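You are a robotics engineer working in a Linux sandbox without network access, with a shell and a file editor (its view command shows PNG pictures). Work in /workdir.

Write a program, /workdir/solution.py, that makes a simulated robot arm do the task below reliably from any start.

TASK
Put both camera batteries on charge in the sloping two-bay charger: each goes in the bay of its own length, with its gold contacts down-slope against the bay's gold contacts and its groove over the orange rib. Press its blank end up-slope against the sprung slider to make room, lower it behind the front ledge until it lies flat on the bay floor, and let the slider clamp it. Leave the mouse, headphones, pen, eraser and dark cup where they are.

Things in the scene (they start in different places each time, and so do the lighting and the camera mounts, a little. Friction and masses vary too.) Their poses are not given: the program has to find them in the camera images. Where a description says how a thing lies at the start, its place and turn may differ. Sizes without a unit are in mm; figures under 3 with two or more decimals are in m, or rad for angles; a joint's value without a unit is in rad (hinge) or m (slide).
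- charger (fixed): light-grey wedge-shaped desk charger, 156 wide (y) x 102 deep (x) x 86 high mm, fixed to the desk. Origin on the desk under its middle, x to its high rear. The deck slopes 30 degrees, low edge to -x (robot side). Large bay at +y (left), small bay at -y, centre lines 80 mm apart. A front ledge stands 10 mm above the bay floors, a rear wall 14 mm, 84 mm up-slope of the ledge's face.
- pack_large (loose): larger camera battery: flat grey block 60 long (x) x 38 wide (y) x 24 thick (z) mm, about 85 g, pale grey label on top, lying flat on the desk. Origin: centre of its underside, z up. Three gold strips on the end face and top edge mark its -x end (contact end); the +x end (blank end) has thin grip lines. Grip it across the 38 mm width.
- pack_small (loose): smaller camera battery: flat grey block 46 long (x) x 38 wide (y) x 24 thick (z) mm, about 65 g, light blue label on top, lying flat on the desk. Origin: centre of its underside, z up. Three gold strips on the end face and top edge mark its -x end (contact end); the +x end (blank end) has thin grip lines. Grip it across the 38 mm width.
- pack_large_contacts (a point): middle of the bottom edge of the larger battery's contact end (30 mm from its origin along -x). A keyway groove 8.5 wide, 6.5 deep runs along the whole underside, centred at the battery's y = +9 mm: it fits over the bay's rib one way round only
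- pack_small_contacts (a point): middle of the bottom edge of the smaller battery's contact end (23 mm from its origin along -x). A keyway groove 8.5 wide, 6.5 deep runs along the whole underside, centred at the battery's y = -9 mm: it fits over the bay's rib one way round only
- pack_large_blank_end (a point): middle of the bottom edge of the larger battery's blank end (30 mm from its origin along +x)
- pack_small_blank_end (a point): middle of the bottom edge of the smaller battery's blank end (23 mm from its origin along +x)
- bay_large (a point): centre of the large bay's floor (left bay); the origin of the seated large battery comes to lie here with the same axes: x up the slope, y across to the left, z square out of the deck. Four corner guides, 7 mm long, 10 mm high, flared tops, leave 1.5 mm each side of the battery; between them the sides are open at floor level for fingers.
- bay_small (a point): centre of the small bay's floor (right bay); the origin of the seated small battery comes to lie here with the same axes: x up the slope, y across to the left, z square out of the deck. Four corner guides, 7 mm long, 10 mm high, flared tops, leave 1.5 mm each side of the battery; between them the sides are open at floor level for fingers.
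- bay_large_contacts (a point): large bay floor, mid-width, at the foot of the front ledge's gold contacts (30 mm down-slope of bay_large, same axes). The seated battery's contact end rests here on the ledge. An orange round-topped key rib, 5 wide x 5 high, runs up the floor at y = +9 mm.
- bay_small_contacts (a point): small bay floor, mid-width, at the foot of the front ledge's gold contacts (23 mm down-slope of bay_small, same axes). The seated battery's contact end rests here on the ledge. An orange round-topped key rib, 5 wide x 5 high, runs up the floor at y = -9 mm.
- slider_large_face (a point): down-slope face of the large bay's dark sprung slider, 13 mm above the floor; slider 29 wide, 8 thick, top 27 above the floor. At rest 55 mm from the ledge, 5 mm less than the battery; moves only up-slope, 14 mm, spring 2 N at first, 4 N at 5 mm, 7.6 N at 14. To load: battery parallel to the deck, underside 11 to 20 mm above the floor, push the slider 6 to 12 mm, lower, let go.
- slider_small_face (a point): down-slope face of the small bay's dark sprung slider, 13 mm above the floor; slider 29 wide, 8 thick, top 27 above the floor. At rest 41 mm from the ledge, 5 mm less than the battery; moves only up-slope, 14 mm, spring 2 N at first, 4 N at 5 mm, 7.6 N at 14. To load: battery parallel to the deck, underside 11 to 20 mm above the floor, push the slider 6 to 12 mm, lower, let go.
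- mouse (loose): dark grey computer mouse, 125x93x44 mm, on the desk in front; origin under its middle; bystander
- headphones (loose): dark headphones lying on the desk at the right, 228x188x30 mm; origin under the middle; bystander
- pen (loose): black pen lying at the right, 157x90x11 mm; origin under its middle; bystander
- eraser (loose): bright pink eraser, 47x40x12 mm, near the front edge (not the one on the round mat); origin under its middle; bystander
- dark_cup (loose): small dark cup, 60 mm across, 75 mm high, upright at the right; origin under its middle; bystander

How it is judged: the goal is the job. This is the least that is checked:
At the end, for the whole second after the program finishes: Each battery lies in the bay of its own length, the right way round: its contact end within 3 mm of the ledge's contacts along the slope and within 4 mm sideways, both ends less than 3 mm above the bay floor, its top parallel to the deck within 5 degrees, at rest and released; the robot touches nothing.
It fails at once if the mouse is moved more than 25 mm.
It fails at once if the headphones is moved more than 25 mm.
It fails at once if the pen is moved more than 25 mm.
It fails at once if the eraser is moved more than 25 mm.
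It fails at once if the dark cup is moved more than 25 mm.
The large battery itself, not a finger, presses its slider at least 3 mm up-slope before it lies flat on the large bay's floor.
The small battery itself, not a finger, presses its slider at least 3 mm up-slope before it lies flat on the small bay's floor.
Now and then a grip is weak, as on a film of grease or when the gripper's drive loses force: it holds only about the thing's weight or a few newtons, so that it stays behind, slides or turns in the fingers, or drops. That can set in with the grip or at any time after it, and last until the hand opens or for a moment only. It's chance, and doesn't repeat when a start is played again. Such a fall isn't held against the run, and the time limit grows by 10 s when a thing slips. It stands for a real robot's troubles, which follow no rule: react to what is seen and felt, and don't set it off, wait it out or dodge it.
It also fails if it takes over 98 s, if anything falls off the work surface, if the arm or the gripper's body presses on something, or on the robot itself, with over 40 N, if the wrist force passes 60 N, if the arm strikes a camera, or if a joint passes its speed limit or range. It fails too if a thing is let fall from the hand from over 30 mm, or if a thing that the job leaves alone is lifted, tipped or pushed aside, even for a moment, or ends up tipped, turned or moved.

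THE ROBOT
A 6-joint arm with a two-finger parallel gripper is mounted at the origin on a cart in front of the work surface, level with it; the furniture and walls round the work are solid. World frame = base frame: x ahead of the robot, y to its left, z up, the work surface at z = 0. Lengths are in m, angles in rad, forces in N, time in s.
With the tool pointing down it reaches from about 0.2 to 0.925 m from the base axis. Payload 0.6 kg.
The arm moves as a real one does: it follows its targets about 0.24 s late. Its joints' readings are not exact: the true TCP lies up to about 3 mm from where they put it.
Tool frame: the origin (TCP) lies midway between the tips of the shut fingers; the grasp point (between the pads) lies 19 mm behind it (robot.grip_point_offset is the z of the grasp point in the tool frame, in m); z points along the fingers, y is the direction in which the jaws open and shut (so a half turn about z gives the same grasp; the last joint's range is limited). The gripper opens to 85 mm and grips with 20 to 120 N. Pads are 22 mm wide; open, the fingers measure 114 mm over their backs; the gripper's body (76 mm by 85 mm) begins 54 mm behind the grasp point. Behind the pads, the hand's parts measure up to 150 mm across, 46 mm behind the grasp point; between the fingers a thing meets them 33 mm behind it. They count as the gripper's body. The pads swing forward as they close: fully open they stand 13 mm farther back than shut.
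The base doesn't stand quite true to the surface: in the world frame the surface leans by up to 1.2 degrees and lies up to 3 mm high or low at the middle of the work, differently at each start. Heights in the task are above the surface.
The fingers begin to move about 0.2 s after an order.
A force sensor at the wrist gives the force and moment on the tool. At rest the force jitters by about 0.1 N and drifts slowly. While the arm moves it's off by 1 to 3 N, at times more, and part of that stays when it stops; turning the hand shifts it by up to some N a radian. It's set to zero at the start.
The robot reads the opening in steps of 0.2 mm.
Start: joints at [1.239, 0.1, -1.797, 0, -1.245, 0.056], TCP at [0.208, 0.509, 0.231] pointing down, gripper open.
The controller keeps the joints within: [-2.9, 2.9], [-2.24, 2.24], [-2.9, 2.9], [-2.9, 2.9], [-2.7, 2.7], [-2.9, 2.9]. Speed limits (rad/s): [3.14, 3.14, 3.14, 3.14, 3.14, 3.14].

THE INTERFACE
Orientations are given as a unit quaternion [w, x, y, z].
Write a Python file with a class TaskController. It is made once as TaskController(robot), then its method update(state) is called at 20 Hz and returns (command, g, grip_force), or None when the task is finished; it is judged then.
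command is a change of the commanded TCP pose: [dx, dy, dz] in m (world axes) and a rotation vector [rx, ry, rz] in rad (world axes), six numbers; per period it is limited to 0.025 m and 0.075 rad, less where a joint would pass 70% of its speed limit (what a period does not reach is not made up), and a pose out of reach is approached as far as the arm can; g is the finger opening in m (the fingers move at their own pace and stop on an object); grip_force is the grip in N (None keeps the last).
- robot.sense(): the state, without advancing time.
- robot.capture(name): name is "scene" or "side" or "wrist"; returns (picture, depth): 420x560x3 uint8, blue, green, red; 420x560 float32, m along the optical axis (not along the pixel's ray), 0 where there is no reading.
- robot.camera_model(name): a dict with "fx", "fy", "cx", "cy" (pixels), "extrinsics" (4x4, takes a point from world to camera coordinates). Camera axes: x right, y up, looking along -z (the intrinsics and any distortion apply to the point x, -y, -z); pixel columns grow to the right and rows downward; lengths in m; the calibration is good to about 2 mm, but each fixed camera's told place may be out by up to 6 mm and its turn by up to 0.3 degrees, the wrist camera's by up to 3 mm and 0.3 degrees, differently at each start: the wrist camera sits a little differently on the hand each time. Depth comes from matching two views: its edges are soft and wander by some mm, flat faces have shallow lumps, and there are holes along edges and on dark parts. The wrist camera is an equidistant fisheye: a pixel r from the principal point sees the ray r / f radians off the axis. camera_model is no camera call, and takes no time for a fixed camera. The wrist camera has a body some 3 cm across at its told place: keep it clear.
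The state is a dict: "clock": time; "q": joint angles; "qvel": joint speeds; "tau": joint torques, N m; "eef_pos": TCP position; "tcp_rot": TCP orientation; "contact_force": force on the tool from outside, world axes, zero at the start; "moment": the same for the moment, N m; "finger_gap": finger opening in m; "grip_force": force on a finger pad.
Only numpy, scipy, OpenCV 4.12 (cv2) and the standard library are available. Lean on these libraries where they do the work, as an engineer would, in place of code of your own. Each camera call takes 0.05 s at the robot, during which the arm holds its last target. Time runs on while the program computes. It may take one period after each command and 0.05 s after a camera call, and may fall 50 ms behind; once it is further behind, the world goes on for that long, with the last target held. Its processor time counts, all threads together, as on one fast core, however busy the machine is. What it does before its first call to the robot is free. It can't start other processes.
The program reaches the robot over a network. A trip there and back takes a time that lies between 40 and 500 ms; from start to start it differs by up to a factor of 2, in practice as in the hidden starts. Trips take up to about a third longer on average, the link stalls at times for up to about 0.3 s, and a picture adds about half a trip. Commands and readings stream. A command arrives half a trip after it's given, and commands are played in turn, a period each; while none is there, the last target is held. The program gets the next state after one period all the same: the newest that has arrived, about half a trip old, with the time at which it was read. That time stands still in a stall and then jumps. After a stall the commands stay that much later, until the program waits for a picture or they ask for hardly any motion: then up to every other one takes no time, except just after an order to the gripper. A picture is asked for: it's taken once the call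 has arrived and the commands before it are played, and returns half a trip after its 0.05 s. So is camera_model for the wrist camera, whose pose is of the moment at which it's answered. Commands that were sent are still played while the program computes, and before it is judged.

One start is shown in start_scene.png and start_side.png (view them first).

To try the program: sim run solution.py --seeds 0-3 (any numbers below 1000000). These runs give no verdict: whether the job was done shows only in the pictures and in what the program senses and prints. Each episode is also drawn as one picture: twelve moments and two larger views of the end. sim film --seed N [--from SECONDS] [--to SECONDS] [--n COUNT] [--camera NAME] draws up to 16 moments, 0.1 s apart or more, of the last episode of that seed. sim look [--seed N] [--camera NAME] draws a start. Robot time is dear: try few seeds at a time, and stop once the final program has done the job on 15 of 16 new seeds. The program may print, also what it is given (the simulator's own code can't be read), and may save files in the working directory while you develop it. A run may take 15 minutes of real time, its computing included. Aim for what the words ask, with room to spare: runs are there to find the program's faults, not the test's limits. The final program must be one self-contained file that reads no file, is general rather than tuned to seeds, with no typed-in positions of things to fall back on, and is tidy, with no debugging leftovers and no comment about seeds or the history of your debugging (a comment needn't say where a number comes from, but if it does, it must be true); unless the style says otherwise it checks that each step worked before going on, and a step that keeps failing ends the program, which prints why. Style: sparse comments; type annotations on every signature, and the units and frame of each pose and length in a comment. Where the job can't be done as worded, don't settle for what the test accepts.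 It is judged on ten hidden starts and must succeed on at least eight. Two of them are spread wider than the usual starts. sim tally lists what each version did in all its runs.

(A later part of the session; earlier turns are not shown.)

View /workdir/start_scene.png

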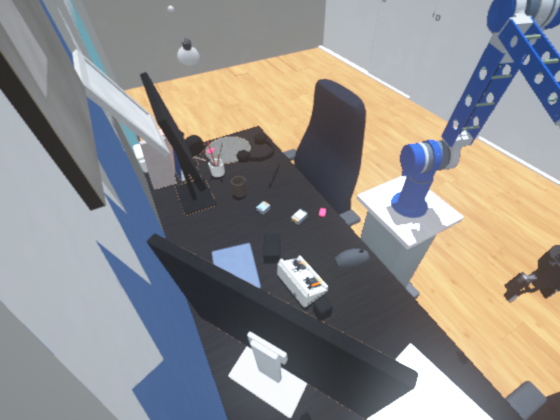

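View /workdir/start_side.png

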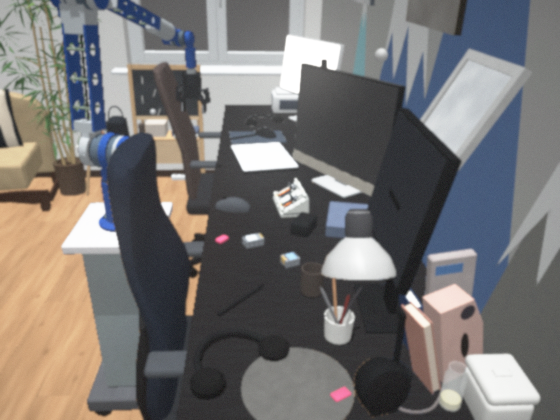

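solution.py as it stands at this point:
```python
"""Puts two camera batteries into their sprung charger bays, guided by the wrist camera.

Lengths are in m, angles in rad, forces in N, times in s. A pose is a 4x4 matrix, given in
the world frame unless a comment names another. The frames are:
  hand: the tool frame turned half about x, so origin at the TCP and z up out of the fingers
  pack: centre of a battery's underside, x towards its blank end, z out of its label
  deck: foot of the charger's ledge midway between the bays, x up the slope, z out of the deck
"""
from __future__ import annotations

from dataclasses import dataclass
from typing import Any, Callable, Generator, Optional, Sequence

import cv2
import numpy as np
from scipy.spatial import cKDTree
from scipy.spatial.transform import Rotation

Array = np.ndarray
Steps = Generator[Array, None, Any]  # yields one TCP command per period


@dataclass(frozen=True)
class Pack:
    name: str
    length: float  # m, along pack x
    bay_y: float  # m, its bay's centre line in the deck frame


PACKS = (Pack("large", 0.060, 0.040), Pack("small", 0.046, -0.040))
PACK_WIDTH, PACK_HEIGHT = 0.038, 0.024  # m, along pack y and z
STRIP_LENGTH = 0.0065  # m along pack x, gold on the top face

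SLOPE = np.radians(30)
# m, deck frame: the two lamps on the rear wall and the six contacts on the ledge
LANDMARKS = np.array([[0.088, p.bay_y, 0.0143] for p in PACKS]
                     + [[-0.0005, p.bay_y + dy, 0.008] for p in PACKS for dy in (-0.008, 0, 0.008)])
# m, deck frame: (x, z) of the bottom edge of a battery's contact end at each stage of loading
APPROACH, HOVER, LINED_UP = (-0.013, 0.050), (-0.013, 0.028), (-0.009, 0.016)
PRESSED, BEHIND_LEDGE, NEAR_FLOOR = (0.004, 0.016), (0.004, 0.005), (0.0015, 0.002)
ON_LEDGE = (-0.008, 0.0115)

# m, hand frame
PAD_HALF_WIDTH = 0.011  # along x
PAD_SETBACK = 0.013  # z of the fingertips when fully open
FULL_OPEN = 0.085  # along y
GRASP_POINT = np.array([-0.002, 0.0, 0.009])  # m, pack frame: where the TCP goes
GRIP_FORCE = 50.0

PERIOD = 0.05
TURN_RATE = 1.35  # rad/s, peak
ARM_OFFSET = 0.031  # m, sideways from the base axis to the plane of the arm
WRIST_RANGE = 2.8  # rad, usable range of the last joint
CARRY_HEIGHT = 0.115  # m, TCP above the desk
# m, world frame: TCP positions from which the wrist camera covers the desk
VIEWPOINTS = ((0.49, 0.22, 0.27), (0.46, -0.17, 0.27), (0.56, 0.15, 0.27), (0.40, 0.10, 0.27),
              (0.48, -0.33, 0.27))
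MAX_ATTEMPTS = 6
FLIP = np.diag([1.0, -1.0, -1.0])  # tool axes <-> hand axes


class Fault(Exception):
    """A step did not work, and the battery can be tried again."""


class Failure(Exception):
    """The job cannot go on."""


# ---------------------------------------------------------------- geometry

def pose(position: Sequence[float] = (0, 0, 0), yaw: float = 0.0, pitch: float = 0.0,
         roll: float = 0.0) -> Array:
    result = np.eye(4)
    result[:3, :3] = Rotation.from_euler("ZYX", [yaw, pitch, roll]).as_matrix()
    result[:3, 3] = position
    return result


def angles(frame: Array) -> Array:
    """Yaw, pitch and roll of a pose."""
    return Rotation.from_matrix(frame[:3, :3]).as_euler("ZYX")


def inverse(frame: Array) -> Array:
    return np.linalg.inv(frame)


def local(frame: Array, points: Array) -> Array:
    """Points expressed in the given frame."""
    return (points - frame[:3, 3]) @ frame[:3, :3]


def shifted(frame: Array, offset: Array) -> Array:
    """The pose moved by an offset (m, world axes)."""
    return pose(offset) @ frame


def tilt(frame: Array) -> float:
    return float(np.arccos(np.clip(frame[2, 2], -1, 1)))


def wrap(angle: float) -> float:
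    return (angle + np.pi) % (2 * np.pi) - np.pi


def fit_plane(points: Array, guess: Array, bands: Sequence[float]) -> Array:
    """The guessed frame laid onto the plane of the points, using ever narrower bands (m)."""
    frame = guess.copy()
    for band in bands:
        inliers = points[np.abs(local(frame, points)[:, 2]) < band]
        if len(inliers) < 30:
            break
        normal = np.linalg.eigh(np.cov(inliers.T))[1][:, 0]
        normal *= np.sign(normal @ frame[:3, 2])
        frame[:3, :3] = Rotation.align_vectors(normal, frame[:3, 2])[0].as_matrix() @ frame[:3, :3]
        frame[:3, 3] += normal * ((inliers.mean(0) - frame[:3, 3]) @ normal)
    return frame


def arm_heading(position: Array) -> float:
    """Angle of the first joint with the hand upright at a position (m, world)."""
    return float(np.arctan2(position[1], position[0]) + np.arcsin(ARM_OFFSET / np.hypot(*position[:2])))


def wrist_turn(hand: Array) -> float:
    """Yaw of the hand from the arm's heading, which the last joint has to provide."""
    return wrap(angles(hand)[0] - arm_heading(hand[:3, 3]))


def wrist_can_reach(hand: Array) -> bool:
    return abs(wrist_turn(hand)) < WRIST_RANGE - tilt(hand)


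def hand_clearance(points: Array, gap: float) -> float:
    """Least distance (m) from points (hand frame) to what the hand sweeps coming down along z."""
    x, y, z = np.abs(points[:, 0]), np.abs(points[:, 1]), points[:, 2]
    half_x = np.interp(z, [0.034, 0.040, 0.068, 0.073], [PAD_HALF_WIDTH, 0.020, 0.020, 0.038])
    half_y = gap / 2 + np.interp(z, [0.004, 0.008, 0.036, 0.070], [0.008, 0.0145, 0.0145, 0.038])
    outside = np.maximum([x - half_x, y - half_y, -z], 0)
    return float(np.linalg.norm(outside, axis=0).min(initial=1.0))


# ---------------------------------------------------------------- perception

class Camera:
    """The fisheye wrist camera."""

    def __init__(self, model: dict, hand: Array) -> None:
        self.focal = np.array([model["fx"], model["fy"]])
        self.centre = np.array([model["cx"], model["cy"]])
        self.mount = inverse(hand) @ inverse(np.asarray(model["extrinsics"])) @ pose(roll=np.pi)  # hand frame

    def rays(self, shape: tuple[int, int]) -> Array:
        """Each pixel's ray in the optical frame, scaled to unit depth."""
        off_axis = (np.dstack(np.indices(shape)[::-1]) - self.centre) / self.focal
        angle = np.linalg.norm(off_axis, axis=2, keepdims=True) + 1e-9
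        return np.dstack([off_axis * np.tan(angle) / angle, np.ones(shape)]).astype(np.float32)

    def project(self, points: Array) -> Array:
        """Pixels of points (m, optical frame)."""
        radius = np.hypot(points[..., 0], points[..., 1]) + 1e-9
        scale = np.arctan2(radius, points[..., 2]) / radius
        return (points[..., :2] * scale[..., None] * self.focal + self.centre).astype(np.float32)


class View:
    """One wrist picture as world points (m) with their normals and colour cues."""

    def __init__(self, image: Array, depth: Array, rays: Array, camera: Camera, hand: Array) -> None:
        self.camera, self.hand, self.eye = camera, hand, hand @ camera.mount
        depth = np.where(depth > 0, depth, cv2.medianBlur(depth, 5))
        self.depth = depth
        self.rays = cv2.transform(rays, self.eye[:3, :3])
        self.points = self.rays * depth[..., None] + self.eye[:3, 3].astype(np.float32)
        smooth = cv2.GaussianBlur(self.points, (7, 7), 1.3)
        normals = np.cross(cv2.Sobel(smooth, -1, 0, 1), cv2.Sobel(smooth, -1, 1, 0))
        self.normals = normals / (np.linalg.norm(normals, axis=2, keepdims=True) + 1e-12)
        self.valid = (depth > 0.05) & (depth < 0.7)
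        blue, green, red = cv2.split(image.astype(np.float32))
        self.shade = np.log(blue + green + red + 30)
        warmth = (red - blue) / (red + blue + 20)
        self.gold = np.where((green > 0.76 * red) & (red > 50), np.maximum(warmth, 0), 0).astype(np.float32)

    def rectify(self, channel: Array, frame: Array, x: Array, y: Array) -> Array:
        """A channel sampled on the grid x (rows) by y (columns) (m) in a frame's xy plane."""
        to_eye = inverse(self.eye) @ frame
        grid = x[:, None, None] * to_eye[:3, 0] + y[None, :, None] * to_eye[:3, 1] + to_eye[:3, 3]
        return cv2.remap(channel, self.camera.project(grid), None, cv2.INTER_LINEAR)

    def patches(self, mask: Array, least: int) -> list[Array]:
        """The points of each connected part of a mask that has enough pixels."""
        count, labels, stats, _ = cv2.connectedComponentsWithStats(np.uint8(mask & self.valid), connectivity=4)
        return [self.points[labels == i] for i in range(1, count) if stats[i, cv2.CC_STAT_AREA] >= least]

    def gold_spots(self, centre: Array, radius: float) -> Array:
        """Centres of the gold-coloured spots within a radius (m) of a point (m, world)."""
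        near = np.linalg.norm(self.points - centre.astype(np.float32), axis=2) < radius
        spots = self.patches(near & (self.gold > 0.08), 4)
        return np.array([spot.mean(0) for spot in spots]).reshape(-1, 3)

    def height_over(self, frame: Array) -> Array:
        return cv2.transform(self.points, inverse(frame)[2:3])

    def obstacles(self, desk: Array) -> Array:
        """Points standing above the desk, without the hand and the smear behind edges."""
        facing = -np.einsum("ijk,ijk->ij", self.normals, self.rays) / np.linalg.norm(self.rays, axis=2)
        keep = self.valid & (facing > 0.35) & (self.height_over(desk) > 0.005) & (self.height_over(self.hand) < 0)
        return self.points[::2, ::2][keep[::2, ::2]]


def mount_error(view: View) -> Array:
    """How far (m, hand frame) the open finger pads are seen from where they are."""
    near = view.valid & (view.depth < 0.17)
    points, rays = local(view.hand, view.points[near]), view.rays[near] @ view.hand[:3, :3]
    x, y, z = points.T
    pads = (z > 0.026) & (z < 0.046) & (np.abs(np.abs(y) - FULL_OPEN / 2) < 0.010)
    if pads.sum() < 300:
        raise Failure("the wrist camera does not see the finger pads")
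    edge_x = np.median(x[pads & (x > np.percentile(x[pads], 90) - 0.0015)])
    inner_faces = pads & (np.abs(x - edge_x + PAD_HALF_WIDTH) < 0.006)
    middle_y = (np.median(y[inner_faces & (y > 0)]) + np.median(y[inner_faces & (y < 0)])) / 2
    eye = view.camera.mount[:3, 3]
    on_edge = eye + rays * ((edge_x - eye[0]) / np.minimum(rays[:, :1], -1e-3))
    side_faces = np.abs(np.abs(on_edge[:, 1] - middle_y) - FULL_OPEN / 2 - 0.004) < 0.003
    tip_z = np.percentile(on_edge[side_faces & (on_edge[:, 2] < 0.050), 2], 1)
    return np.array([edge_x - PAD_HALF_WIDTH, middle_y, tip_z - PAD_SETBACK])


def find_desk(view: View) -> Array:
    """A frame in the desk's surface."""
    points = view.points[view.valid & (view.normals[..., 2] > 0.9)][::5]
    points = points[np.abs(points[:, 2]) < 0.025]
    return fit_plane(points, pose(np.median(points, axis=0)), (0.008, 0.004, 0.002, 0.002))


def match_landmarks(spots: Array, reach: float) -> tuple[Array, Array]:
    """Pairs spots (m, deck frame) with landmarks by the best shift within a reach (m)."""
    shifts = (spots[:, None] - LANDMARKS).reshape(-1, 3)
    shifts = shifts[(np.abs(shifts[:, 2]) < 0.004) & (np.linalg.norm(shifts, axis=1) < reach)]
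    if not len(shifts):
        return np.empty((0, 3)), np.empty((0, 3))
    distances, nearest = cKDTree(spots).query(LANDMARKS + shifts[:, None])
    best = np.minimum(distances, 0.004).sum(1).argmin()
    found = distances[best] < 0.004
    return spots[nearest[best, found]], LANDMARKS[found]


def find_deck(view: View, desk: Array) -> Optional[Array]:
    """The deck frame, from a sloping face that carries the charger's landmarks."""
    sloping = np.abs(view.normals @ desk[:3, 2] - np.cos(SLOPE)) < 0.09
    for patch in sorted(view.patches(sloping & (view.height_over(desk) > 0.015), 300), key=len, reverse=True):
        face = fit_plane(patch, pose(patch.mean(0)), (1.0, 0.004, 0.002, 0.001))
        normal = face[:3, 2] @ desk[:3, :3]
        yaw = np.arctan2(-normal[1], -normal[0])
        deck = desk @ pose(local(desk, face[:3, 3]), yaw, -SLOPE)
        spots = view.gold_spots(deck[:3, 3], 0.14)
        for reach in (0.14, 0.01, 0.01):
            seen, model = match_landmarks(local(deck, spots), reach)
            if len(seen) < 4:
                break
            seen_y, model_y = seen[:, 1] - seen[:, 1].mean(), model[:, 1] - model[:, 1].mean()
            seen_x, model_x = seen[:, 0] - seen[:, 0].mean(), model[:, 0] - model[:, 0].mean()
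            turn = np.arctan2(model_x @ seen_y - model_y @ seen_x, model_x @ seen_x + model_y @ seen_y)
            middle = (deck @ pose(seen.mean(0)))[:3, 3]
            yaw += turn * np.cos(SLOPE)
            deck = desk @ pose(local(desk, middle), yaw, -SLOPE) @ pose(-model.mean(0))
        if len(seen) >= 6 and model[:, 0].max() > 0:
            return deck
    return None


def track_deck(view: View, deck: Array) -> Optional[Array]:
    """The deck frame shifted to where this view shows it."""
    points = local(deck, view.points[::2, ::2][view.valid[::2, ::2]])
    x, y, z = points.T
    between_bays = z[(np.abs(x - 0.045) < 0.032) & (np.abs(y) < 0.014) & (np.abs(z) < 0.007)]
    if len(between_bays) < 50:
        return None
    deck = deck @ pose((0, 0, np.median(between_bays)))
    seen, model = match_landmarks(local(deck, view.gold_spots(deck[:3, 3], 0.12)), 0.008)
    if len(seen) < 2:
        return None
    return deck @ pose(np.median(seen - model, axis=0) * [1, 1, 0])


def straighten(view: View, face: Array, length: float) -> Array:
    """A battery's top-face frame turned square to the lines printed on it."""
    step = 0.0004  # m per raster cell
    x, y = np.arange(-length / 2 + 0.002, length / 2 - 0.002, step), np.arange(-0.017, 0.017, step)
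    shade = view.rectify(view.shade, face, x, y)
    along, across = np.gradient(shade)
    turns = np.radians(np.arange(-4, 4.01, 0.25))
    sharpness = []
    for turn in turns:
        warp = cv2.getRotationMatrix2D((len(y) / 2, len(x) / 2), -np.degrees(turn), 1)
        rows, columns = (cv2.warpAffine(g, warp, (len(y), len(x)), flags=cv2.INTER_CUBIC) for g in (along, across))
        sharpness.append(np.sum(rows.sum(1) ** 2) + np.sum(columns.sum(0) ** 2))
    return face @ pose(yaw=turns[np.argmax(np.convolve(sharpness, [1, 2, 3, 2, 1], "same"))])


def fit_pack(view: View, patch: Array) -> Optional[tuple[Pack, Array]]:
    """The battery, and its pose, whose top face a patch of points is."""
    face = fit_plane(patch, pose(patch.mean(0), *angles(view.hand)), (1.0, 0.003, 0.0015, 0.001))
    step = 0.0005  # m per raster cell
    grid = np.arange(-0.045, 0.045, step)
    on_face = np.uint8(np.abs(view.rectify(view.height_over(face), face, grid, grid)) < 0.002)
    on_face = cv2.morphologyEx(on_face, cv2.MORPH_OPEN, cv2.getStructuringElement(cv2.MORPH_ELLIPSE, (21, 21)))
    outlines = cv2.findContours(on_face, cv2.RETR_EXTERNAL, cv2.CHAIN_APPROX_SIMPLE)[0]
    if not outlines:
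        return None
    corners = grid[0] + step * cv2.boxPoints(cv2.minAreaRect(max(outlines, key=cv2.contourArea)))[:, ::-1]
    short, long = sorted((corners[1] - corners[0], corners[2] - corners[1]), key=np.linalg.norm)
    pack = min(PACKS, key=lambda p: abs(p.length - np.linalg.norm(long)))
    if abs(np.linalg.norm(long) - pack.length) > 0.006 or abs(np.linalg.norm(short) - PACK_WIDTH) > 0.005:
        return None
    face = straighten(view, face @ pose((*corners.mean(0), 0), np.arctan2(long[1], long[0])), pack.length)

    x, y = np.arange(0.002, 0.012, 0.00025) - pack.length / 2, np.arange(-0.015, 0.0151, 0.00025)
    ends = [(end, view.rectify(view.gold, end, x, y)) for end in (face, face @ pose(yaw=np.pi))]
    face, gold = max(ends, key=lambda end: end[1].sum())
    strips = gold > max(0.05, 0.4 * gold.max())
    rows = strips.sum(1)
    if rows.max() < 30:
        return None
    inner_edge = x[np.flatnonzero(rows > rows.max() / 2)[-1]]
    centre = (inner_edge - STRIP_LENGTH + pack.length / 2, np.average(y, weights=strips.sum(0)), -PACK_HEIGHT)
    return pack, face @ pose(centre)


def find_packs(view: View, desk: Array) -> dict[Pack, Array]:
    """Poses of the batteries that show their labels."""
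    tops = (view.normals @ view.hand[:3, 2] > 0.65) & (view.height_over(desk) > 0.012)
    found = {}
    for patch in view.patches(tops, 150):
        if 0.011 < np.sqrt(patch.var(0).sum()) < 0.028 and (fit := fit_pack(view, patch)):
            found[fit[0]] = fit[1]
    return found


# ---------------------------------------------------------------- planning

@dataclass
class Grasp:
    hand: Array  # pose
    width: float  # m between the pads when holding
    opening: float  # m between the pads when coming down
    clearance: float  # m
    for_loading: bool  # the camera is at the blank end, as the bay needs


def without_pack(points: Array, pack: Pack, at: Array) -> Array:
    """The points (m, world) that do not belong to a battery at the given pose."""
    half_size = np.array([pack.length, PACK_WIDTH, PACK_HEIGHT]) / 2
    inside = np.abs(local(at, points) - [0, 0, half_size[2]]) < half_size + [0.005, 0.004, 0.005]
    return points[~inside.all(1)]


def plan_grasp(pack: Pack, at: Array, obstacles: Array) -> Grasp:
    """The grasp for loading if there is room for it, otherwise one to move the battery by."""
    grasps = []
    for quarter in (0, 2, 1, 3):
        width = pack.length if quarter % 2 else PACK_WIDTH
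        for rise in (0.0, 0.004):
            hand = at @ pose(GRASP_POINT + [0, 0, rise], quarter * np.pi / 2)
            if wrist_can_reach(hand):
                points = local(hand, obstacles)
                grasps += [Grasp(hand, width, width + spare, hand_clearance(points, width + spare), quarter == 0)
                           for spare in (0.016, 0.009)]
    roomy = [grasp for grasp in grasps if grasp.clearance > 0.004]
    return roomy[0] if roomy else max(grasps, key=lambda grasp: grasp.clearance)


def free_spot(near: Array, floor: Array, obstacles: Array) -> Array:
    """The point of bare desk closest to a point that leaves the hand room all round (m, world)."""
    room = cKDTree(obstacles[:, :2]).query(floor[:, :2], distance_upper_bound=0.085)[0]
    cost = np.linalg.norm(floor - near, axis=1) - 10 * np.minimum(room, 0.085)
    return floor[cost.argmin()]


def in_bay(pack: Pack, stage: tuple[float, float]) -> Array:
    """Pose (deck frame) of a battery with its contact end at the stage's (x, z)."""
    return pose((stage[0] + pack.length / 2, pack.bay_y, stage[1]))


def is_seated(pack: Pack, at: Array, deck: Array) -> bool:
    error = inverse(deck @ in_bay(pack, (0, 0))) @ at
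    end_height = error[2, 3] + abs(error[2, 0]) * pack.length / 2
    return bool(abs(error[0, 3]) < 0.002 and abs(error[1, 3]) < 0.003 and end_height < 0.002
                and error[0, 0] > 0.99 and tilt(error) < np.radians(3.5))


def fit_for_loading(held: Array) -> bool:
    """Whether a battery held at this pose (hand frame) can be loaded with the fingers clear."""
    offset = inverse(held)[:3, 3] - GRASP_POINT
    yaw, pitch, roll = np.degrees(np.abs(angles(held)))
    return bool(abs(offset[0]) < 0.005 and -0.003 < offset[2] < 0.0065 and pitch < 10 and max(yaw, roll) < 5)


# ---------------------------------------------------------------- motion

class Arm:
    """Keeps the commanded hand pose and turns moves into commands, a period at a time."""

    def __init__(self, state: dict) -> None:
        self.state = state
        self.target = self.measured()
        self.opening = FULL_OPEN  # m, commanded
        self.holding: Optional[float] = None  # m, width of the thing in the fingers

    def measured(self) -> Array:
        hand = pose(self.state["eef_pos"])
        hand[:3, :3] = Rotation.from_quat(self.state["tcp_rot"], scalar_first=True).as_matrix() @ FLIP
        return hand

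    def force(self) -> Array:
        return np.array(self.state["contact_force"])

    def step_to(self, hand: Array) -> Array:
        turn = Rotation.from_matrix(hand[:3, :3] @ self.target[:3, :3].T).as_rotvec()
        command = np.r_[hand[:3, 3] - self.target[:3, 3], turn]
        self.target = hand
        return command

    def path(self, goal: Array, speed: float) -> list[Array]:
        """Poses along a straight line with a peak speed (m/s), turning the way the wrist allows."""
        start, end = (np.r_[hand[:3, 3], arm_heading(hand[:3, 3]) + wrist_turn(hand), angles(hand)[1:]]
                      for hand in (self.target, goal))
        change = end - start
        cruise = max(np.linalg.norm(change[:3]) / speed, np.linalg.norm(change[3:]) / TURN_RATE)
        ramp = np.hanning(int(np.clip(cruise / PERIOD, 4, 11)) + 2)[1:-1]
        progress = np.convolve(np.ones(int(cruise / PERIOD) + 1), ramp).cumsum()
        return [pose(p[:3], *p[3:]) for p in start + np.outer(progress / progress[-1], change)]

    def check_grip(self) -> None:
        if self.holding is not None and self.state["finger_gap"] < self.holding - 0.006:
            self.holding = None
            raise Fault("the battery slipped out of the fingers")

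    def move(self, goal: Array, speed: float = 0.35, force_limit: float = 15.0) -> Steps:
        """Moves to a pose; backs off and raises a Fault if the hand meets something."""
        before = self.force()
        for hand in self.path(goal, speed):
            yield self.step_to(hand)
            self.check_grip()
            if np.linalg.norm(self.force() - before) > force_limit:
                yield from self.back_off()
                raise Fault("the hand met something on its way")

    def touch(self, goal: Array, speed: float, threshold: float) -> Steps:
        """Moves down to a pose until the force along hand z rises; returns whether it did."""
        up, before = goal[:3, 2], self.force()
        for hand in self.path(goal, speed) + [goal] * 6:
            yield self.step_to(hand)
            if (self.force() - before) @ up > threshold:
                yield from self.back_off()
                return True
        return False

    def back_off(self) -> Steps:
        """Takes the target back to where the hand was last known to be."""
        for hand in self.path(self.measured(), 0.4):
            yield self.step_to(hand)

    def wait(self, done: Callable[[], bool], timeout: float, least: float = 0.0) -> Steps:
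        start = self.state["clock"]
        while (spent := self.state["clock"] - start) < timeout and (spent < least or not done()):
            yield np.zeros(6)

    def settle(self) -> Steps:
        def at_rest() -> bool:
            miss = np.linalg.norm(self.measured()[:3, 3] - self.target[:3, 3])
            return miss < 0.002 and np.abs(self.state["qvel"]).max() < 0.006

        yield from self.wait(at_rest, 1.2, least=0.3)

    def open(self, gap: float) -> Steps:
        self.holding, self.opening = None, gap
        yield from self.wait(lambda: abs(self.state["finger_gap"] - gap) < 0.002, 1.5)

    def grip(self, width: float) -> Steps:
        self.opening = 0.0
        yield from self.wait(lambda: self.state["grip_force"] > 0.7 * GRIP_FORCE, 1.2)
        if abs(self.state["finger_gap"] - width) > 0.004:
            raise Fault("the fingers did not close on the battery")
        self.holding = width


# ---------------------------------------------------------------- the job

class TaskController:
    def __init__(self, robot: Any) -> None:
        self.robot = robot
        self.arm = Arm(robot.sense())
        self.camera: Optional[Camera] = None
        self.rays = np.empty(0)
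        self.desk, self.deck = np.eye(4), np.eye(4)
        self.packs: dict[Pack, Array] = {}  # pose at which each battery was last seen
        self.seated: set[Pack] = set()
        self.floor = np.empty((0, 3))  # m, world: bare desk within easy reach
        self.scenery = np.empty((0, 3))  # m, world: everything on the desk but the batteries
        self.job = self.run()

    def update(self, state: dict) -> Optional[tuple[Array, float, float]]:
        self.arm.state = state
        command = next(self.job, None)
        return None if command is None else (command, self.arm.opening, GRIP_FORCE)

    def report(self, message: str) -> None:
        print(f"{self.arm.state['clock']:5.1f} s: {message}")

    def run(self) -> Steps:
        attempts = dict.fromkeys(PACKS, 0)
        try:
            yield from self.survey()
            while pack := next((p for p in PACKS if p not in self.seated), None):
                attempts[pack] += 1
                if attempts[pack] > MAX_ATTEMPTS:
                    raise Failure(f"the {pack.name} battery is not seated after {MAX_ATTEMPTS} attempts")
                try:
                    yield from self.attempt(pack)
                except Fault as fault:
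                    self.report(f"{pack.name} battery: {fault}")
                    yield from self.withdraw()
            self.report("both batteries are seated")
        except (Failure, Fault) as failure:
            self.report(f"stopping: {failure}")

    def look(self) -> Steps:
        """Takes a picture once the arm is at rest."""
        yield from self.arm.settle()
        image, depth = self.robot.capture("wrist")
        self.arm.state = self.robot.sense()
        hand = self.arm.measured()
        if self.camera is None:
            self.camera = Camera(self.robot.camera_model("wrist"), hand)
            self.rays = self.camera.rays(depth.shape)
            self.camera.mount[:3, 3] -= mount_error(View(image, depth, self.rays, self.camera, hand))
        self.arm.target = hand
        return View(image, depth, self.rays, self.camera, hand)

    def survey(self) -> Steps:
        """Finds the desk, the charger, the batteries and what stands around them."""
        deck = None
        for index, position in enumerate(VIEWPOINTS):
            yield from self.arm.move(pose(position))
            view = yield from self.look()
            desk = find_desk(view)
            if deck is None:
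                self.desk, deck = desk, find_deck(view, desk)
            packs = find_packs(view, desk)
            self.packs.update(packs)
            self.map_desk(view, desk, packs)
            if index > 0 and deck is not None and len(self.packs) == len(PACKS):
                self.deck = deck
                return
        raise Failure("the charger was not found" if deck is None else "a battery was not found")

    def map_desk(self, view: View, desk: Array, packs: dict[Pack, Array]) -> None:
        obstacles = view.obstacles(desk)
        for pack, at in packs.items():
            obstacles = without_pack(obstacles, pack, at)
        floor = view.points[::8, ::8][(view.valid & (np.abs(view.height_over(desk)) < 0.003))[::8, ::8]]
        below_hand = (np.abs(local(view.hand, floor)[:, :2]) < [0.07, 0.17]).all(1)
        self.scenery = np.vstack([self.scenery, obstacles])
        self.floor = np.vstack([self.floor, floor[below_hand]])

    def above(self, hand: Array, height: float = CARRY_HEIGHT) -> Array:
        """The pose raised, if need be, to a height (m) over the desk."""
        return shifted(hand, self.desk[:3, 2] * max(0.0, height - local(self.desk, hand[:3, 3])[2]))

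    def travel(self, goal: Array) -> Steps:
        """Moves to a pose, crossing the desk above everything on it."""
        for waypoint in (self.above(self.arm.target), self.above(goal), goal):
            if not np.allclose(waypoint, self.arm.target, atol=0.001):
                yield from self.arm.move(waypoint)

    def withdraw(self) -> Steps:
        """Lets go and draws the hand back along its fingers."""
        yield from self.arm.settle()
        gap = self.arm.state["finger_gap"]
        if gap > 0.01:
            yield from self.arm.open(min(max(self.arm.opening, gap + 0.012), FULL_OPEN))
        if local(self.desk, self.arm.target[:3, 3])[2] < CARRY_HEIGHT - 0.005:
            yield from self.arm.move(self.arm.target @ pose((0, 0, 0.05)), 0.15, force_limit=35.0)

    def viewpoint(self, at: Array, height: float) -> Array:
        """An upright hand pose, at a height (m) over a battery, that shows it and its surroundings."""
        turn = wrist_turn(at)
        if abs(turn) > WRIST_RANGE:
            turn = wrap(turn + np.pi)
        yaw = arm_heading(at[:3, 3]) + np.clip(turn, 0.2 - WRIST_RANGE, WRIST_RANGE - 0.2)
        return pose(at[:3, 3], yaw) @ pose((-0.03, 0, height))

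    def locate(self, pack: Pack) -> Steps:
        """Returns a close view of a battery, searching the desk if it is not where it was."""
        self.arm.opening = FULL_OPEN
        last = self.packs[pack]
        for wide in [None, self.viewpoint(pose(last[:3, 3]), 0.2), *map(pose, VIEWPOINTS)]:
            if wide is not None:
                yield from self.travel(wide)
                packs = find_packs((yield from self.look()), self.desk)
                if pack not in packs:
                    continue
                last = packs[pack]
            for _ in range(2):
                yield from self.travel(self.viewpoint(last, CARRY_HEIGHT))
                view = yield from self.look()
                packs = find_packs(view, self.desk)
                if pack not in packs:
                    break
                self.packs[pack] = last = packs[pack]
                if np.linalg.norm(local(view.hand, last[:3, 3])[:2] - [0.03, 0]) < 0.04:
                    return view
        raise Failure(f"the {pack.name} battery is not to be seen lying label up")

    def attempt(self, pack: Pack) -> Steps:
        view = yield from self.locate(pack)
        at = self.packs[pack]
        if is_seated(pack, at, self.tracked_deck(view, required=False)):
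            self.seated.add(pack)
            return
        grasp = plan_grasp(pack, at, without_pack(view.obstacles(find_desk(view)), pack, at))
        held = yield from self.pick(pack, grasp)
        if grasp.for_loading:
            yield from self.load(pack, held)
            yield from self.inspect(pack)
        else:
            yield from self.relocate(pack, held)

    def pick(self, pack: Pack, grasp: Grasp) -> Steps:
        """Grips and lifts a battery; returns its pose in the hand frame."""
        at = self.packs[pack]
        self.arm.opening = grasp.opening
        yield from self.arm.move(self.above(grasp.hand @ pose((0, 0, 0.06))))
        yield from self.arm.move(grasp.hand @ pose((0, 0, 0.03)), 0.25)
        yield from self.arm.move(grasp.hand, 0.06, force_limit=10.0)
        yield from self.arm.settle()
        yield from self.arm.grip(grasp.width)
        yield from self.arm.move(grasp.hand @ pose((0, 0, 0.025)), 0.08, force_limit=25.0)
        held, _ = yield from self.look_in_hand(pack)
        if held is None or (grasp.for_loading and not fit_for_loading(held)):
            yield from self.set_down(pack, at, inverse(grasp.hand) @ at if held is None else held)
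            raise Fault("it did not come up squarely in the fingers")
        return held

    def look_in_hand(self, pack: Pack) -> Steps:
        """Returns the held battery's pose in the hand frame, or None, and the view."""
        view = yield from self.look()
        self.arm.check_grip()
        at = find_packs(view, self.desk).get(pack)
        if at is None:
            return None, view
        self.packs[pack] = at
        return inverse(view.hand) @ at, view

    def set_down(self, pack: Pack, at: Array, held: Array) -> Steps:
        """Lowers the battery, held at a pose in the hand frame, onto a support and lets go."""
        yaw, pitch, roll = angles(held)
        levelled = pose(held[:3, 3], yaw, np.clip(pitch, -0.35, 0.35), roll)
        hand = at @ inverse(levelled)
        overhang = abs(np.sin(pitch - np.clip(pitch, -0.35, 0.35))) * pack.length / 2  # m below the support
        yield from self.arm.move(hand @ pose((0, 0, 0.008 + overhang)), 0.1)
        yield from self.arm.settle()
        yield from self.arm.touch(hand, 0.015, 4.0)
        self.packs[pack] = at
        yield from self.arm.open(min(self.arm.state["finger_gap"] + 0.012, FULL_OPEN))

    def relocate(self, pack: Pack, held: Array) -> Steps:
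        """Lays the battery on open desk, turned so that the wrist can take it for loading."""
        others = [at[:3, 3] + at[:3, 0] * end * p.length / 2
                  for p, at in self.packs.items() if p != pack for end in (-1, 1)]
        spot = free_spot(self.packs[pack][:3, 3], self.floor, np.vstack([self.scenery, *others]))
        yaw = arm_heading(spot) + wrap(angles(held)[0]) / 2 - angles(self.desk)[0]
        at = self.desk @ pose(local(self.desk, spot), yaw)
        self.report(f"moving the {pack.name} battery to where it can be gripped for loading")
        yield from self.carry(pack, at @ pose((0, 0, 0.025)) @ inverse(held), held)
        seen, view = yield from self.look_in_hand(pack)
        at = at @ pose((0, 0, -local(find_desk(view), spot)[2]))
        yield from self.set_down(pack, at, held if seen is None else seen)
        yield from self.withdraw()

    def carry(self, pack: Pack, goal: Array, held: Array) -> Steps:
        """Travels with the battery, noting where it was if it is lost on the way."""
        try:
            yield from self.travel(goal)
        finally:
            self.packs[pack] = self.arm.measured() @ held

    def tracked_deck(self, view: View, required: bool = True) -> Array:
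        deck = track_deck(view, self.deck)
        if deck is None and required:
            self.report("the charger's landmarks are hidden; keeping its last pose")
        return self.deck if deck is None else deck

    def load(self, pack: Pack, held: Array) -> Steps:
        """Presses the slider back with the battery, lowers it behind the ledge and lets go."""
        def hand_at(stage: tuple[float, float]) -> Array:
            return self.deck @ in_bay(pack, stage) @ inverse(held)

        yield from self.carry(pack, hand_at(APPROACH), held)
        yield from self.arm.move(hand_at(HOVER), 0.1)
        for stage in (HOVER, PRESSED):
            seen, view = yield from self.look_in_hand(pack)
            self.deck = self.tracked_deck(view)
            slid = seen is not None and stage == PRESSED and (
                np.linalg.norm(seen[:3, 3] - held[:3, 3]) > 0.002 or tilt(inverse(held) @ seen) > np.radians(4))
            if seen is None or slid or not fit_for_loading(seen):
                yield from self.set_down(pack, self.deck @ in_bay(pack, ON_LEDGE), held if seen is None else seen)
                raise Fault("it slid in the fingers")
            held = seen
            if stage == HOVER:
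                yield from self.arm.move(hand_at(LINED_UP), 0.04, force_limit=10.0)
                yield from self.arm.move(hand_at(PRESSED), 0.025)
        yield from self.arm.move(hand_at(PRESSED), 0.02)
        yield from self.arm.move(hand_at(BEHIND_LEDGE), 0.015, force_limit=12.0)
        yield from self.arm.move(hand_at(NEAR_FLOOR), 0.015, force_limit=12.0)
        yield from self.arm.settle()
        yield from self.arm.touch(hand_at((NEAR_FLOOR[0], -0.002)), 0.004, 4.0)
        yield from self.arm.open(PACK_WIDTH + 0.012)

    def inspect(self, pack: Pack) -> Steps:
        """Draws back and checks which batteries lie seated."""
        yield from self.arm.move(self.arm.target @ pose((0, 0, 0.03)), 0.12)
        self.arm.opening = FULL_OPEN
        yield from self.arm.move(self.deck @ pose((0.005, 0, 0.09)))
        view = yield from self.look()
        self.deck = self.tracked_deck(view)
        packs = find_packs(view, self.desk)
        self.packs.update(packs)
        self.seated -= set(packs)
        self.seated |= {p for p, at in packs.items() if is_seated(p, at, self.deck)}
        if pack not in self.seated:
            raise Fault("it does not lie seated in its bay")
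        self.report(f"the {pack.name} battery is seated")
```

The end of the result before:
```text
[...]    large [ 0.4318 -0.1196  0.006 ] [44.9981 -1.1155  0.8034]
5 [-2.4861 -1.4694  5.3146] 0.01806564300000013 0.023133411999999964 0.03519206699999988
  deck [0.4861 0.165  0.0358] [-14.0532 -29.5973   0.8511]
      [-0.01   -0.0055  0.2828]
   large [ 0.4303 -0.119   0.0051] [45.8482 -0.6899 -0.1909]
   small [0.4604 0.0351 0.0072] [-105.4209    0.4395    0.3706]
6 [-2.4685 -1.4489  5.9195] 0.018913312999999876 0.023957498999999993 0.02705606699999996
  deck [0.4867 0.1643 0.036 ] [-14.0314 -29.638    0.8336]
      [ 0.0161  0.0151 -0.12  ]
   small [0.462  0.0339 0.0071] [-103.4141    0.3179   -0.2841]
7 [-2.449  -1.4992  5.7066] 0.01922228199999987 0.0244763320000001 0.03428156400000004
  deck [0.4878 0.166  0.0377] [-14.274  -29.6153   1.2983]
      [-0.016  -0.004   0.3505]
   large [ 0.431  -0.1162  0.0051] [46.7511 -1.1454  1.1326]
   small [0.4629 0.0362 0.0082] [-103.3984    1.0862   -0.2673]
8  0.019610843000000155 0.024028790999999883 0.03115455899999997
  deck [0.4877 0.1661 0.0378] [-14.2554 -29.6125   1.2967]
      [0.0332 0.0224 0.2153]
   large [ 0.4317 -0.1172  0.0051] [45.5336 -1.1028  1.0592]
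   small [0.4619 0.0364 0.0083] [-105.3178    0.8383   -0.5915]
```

```bash
cd /workdir; cat > off2.py <<'E'
import pickle,glob,time,numpy as np
from solution import *
np.set_printoptions(precision=2,suppress=True)
def mk(c,m,st):
    h=Arm(st).measured();cam=Camera(m,h);return View(*c,cam.rays(c[1].shape),cam,h)
l,s=pickle.load(open('p1.pkl','rb'))
for i in (2,3,4,6,7):
    v=mk(*s[i]);p=find_packs(v,find_desk(v))
    for k,a in p.items():
        print(i,k.name,np.degrees([angles(straighten(v,a@pose((0,0,.024),np.radians(d)),k.length))[0] for d in (-3,-2,-1,0,1,2,3)]))
E
python3 off2.py
```

```text
2 large [45.08 45.08 45.08 45.33 45.83 46.08 45.83]
3 small [-103.87 -104.12 -103.62 -103.12 -102.62 -101.62 -100.62]
4 small [-106.54 -105.54 -104.79 -104.04 -103.29 -102.29 -101.29]
4 large [42. 43. 44. 45. 46. 47. 48.]
6 small [-106.16 -105.16 -104.41 -103.66 -102.66 -101.66 -100.66]
7 large [43.75 44.75 45.75 46.75 47.75 48.5  49.5 ]
7 small [-106.15 -105.15 -104.4  -103.65 -102.65 -101.65 -100.65]
```

```bash
cd /workdir; python3 - <<'E'
s=open('solution.py').read()
a=s.index('def straighten');b=s.index('def fit_pack')
s=s[:a]+'''def straighten(view: View, face: Array, length: float) -> Array:
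    """A battery's top-face frame turned square to its edges and the lines printed on it."""
    x, y = (np.arange(-half, half, 0.0005) for half in (length / 2 + 0.003, PACK_WIDTH / 2 + 0.003))

    def sharpness(turn: float) -> float:
        along, across = np.gradient(view.rectify(view.shade, face @ pose(yaw=turn), x, y))
        return np.sum(along.sum(1) ** 2) + np.sum(across.sum(0) ** 2)

    turns = np.radians(np.arange(-5, 5.01, 0.5))
    scores = np.array([sharpness(turn) for turn in turns])
    peak = np.maximum(scores - (0.7 * scores.max() + 0.3 * scores.min()), 0)
    return face @ pose(yaw=np.average(turns, weights=peak + 1e-9))


'''+s[b:]
open('solution.py','w').write(s)
E
python3 off2.py
cat > mkdev.py <<'E'
import sys
s=open('solution.py').read()
s+='''
import pickle,os
_Base=TaskController
INJECT=%r
class _Rob:
    def __init__(s,r,o): s.r=r;s.o=o
    def sense(s): return s.r.sense()
    def camera_model(s,n): m=s.r.camera_model(n);s.o.model=m;return m
    def capture(s,n): c=s.r.capture(n);s.o.raw=c;return c
def _chain(g):
    out=[]
    while g is not None and g.gi_frame is not None:
        out.append(g.gi_code.co_name);g=g.gi_yieldfrom
    return out
class TaskController(_Base):
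    def __init__(s,robot):
        super().__init__(_Rob(robot,s));s.log=[];s.shots=[];s.inj=dict(INJECT);s.t0=None;s.done=0
        s.tag='%%04d'%%(abs(robot.camera_model('scene')['extrinsics'][0,3])*1e6%%10000);print('tag',s.tag)
    def look(s):
        v=yield from super().look()
        s.shots.append(dict(raw=s.raw,hand=v.hand,mount=s.camera.mount.copy(),t=s.arm.state['clock'],deck=s.deck,desk=s.desk))
        return v
    def look_in_hand(s,pack):
        h,v=yield from super().look_in_hand(pack)
        s.report('   held %%s'%%(None if h is None else ((inverse(h)[:3,3]*1e3).round(1),np.degrees(angles(h)).round(1),round(s.arm.state['finger_gap'],4)),))
        return h,v
    def tracked_deck(s,v,*a,**k):
        d=super().tracked_deck(v,*a,**k)
        msg='   deck shift %%s'%%(local(s.deck,d[:3,3])*1e3).round(1)
        if 'inspect' in s.ch:
            for p,at in find_packs(v,s.desk).items():
                e=inverse(d@in_bay(p,(0,0)))@at
                if abs(e[1,3])<.03: msg+=' | %%s %%s %%s'%%(p.name,(e[:3,3]*1e3).round(1),np.degrees(angles(e)).round(1))
        s.report(msg);return d
    def pick(s,pack,g):
        s.report('   pick %%s at %%s yaw %%.0f clear %%.1f open %%.0f load %%s'%%(pack.name,g.hand[:3,3].round(3),np.degrees(angles(g.hand)[0]),g.clearance*1e3,g.opening*1e3,g.for_loading))
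        return (yield from super().pick(pack,g))
    def survey(s):
        yield from super().survey()
        s.report('   deck %%s %%s'%%(s.deck[:3,3].round(3),np.degrees(angles(s.deck)).round(1)))
    def save(s):
        os.makedirs('/workdir/logs',exist_ok=True)
        pickle.dump((s.log,s.shots,s.model),open('/workdir/logs/%%s.pkl'%%s.tag,'wb'))
    def update(s,st):
        s.ch=_chain(s.job)
        try: r=super().update(st)
        except Exception:
            s.save();raise
        s.log.append((st,s.arm.target,s.arm.opening,_chain(s.job),s.deck))
        if r is None or (st['clock']>96 and not s.done): s.done=1;s.save()
        if r is not None and s.inj and s.arm.holding:
            k=next(iter(s.inj));pk=s.job.gi_frame.f_locals['pack'];h=local(s.deck,s.arm.target[:3,3])
            if s.t0 is None and eval(k): s.t0=st['clock'];print('INJECT',k,s.t0)
        if s.t0 is not None and r is not None:
            k=next(iter(s.inj))
            if st['clock']-s.t0<s.inj[k]: r=(r[0],0.044,r[2])
            else: s.t0=None;del s.inj[k]
        return r
'''%(eval(sys.argv[1]) if len(sys.argv)>1 else [],)
open('dev.py','w').write(s)
E
cat > shots.py <<'E'
import sys,pickle,cv2,numpy as np
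l,s,m=pickle.load(open('logs/%s.pkl'%sys.argv[1],'rb'))
if len(sys.argv)>2: s=s[int(sys.argv[2]):int(sys.argv[3])]
im=[cv2.putText(x['raw'][0].copy(),'%.1f'%x['t'],(5,20),0,.7,(0,255,255),2) for x in s]
while len(im)%3: im.append(im[0]*0)
cv2.imwrite('o.png',np.vstack([np.hstack(im[i:i+3]) for i in range(0,len(im),3)]))
E
python3 mkdev.py; sim run dev.py --seeds 0
```

```text
2 large [45.43 45.43 45.43 45.43 45.43 45.43 45.43]
3 small [-103.97 -103.9  -103.89 -103.9  -103.89 -103.9  -103.82]
4 small [-104.14 -104.09 -104.09 -104.1  -104.09 -104.09 -104.07]
4 large [45.95 46.   45.99 45.98 46.   46.01 46.09]
6 small [-104.27 -104.2  -104.2  -104.19 -104.2  -104.19 -104.08]
7 large [45.94 45.98 45.97 45.97 45.97 45.99 46.29]
7 small [-104.73 -104.63 -104.63 -104.61 -104.63 -104.63 -104.43]
seed 0: ran (48.24 s, 1.0 s of it while the program computed)
  peaks (forces smoothed over 0.04 s; joint_speed as a share of its limit): {'wrist_N': 24.89, 'joint_speed': 0.66}
  printed:
    tag 9272
      5.4 s:    deck [0.49  0.168 0.032] [-14.3 -29.5   1.3]
      7.6 s:    deck shift [0. 0. 0.]
      7.6 s:    pick large at [ 0.431 -0.12   0.01 ] yaw 45 clear 80.6 open 54 load True
     11.9 s:    held (array([-1.8,  0.1, 10. ]), array([ 0.3, -0. ,  0.1]), 0.0368)
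     15.9 s:    held (array([-1.7, -0.2, 10. ]), array([ 0.5, -0. ,  0.2]), 0.0368)
     15.9 s:    deck shift [ 2.6 -2.7 -1.4]
     19.3 s:    held (array([-1.8, -0.2, 10. ]), array([0.5, 0.1, 0.2]), 0.0368)
     19.3 s:    deck shift [ 0.7 -0.  -0.2]
     26.3 s:    deck shift [-0.9  0.3  0.4] | large [ 0.1 -0.1  0.1] [ 0.1 -0.  -0. ]
     26.3 s: the large battery is seated
     29.4 s:    deck shift [-0.7  0.2  1.8]
     29.4 s:    pick small at [0.466 0.038 0.012] yaw -104 clear 11.8 open 54 load True
     34.0 s:    held (array([-2.9, -0. ,  9.7]), array([-0.3,  0.1,  0.3]), 0.0368)
     37.8 s:    held (array([-2.7, -0.4,  9.7]), array([0.4, 0. , 0.2]), 0.0368)
     37.8 s:    deck shift [ 0.4 -0.7 -0.3]
     40.3 s:    held (array([-2.6, -0.3,  9.7]), array([0.3, 0.1, 0.2]), 0.0368)
     40.3 s:    deck shift [ 0.4 -0.2  0.1]
     46.7 s:    deck shift [-0.9  1.   0.3] | large [0.3 0.  0.1] [ 0.1 -0.3  0.1] | small [ 0.4 -0.2  0.3] [ 0.3 -0.4 -0.5]
     46.7 s: the small battery is seated
     46.7 s: both batteries are seated
seed 0 drawn, picture: /workdir/pics/film_6_0.png
1 run
```

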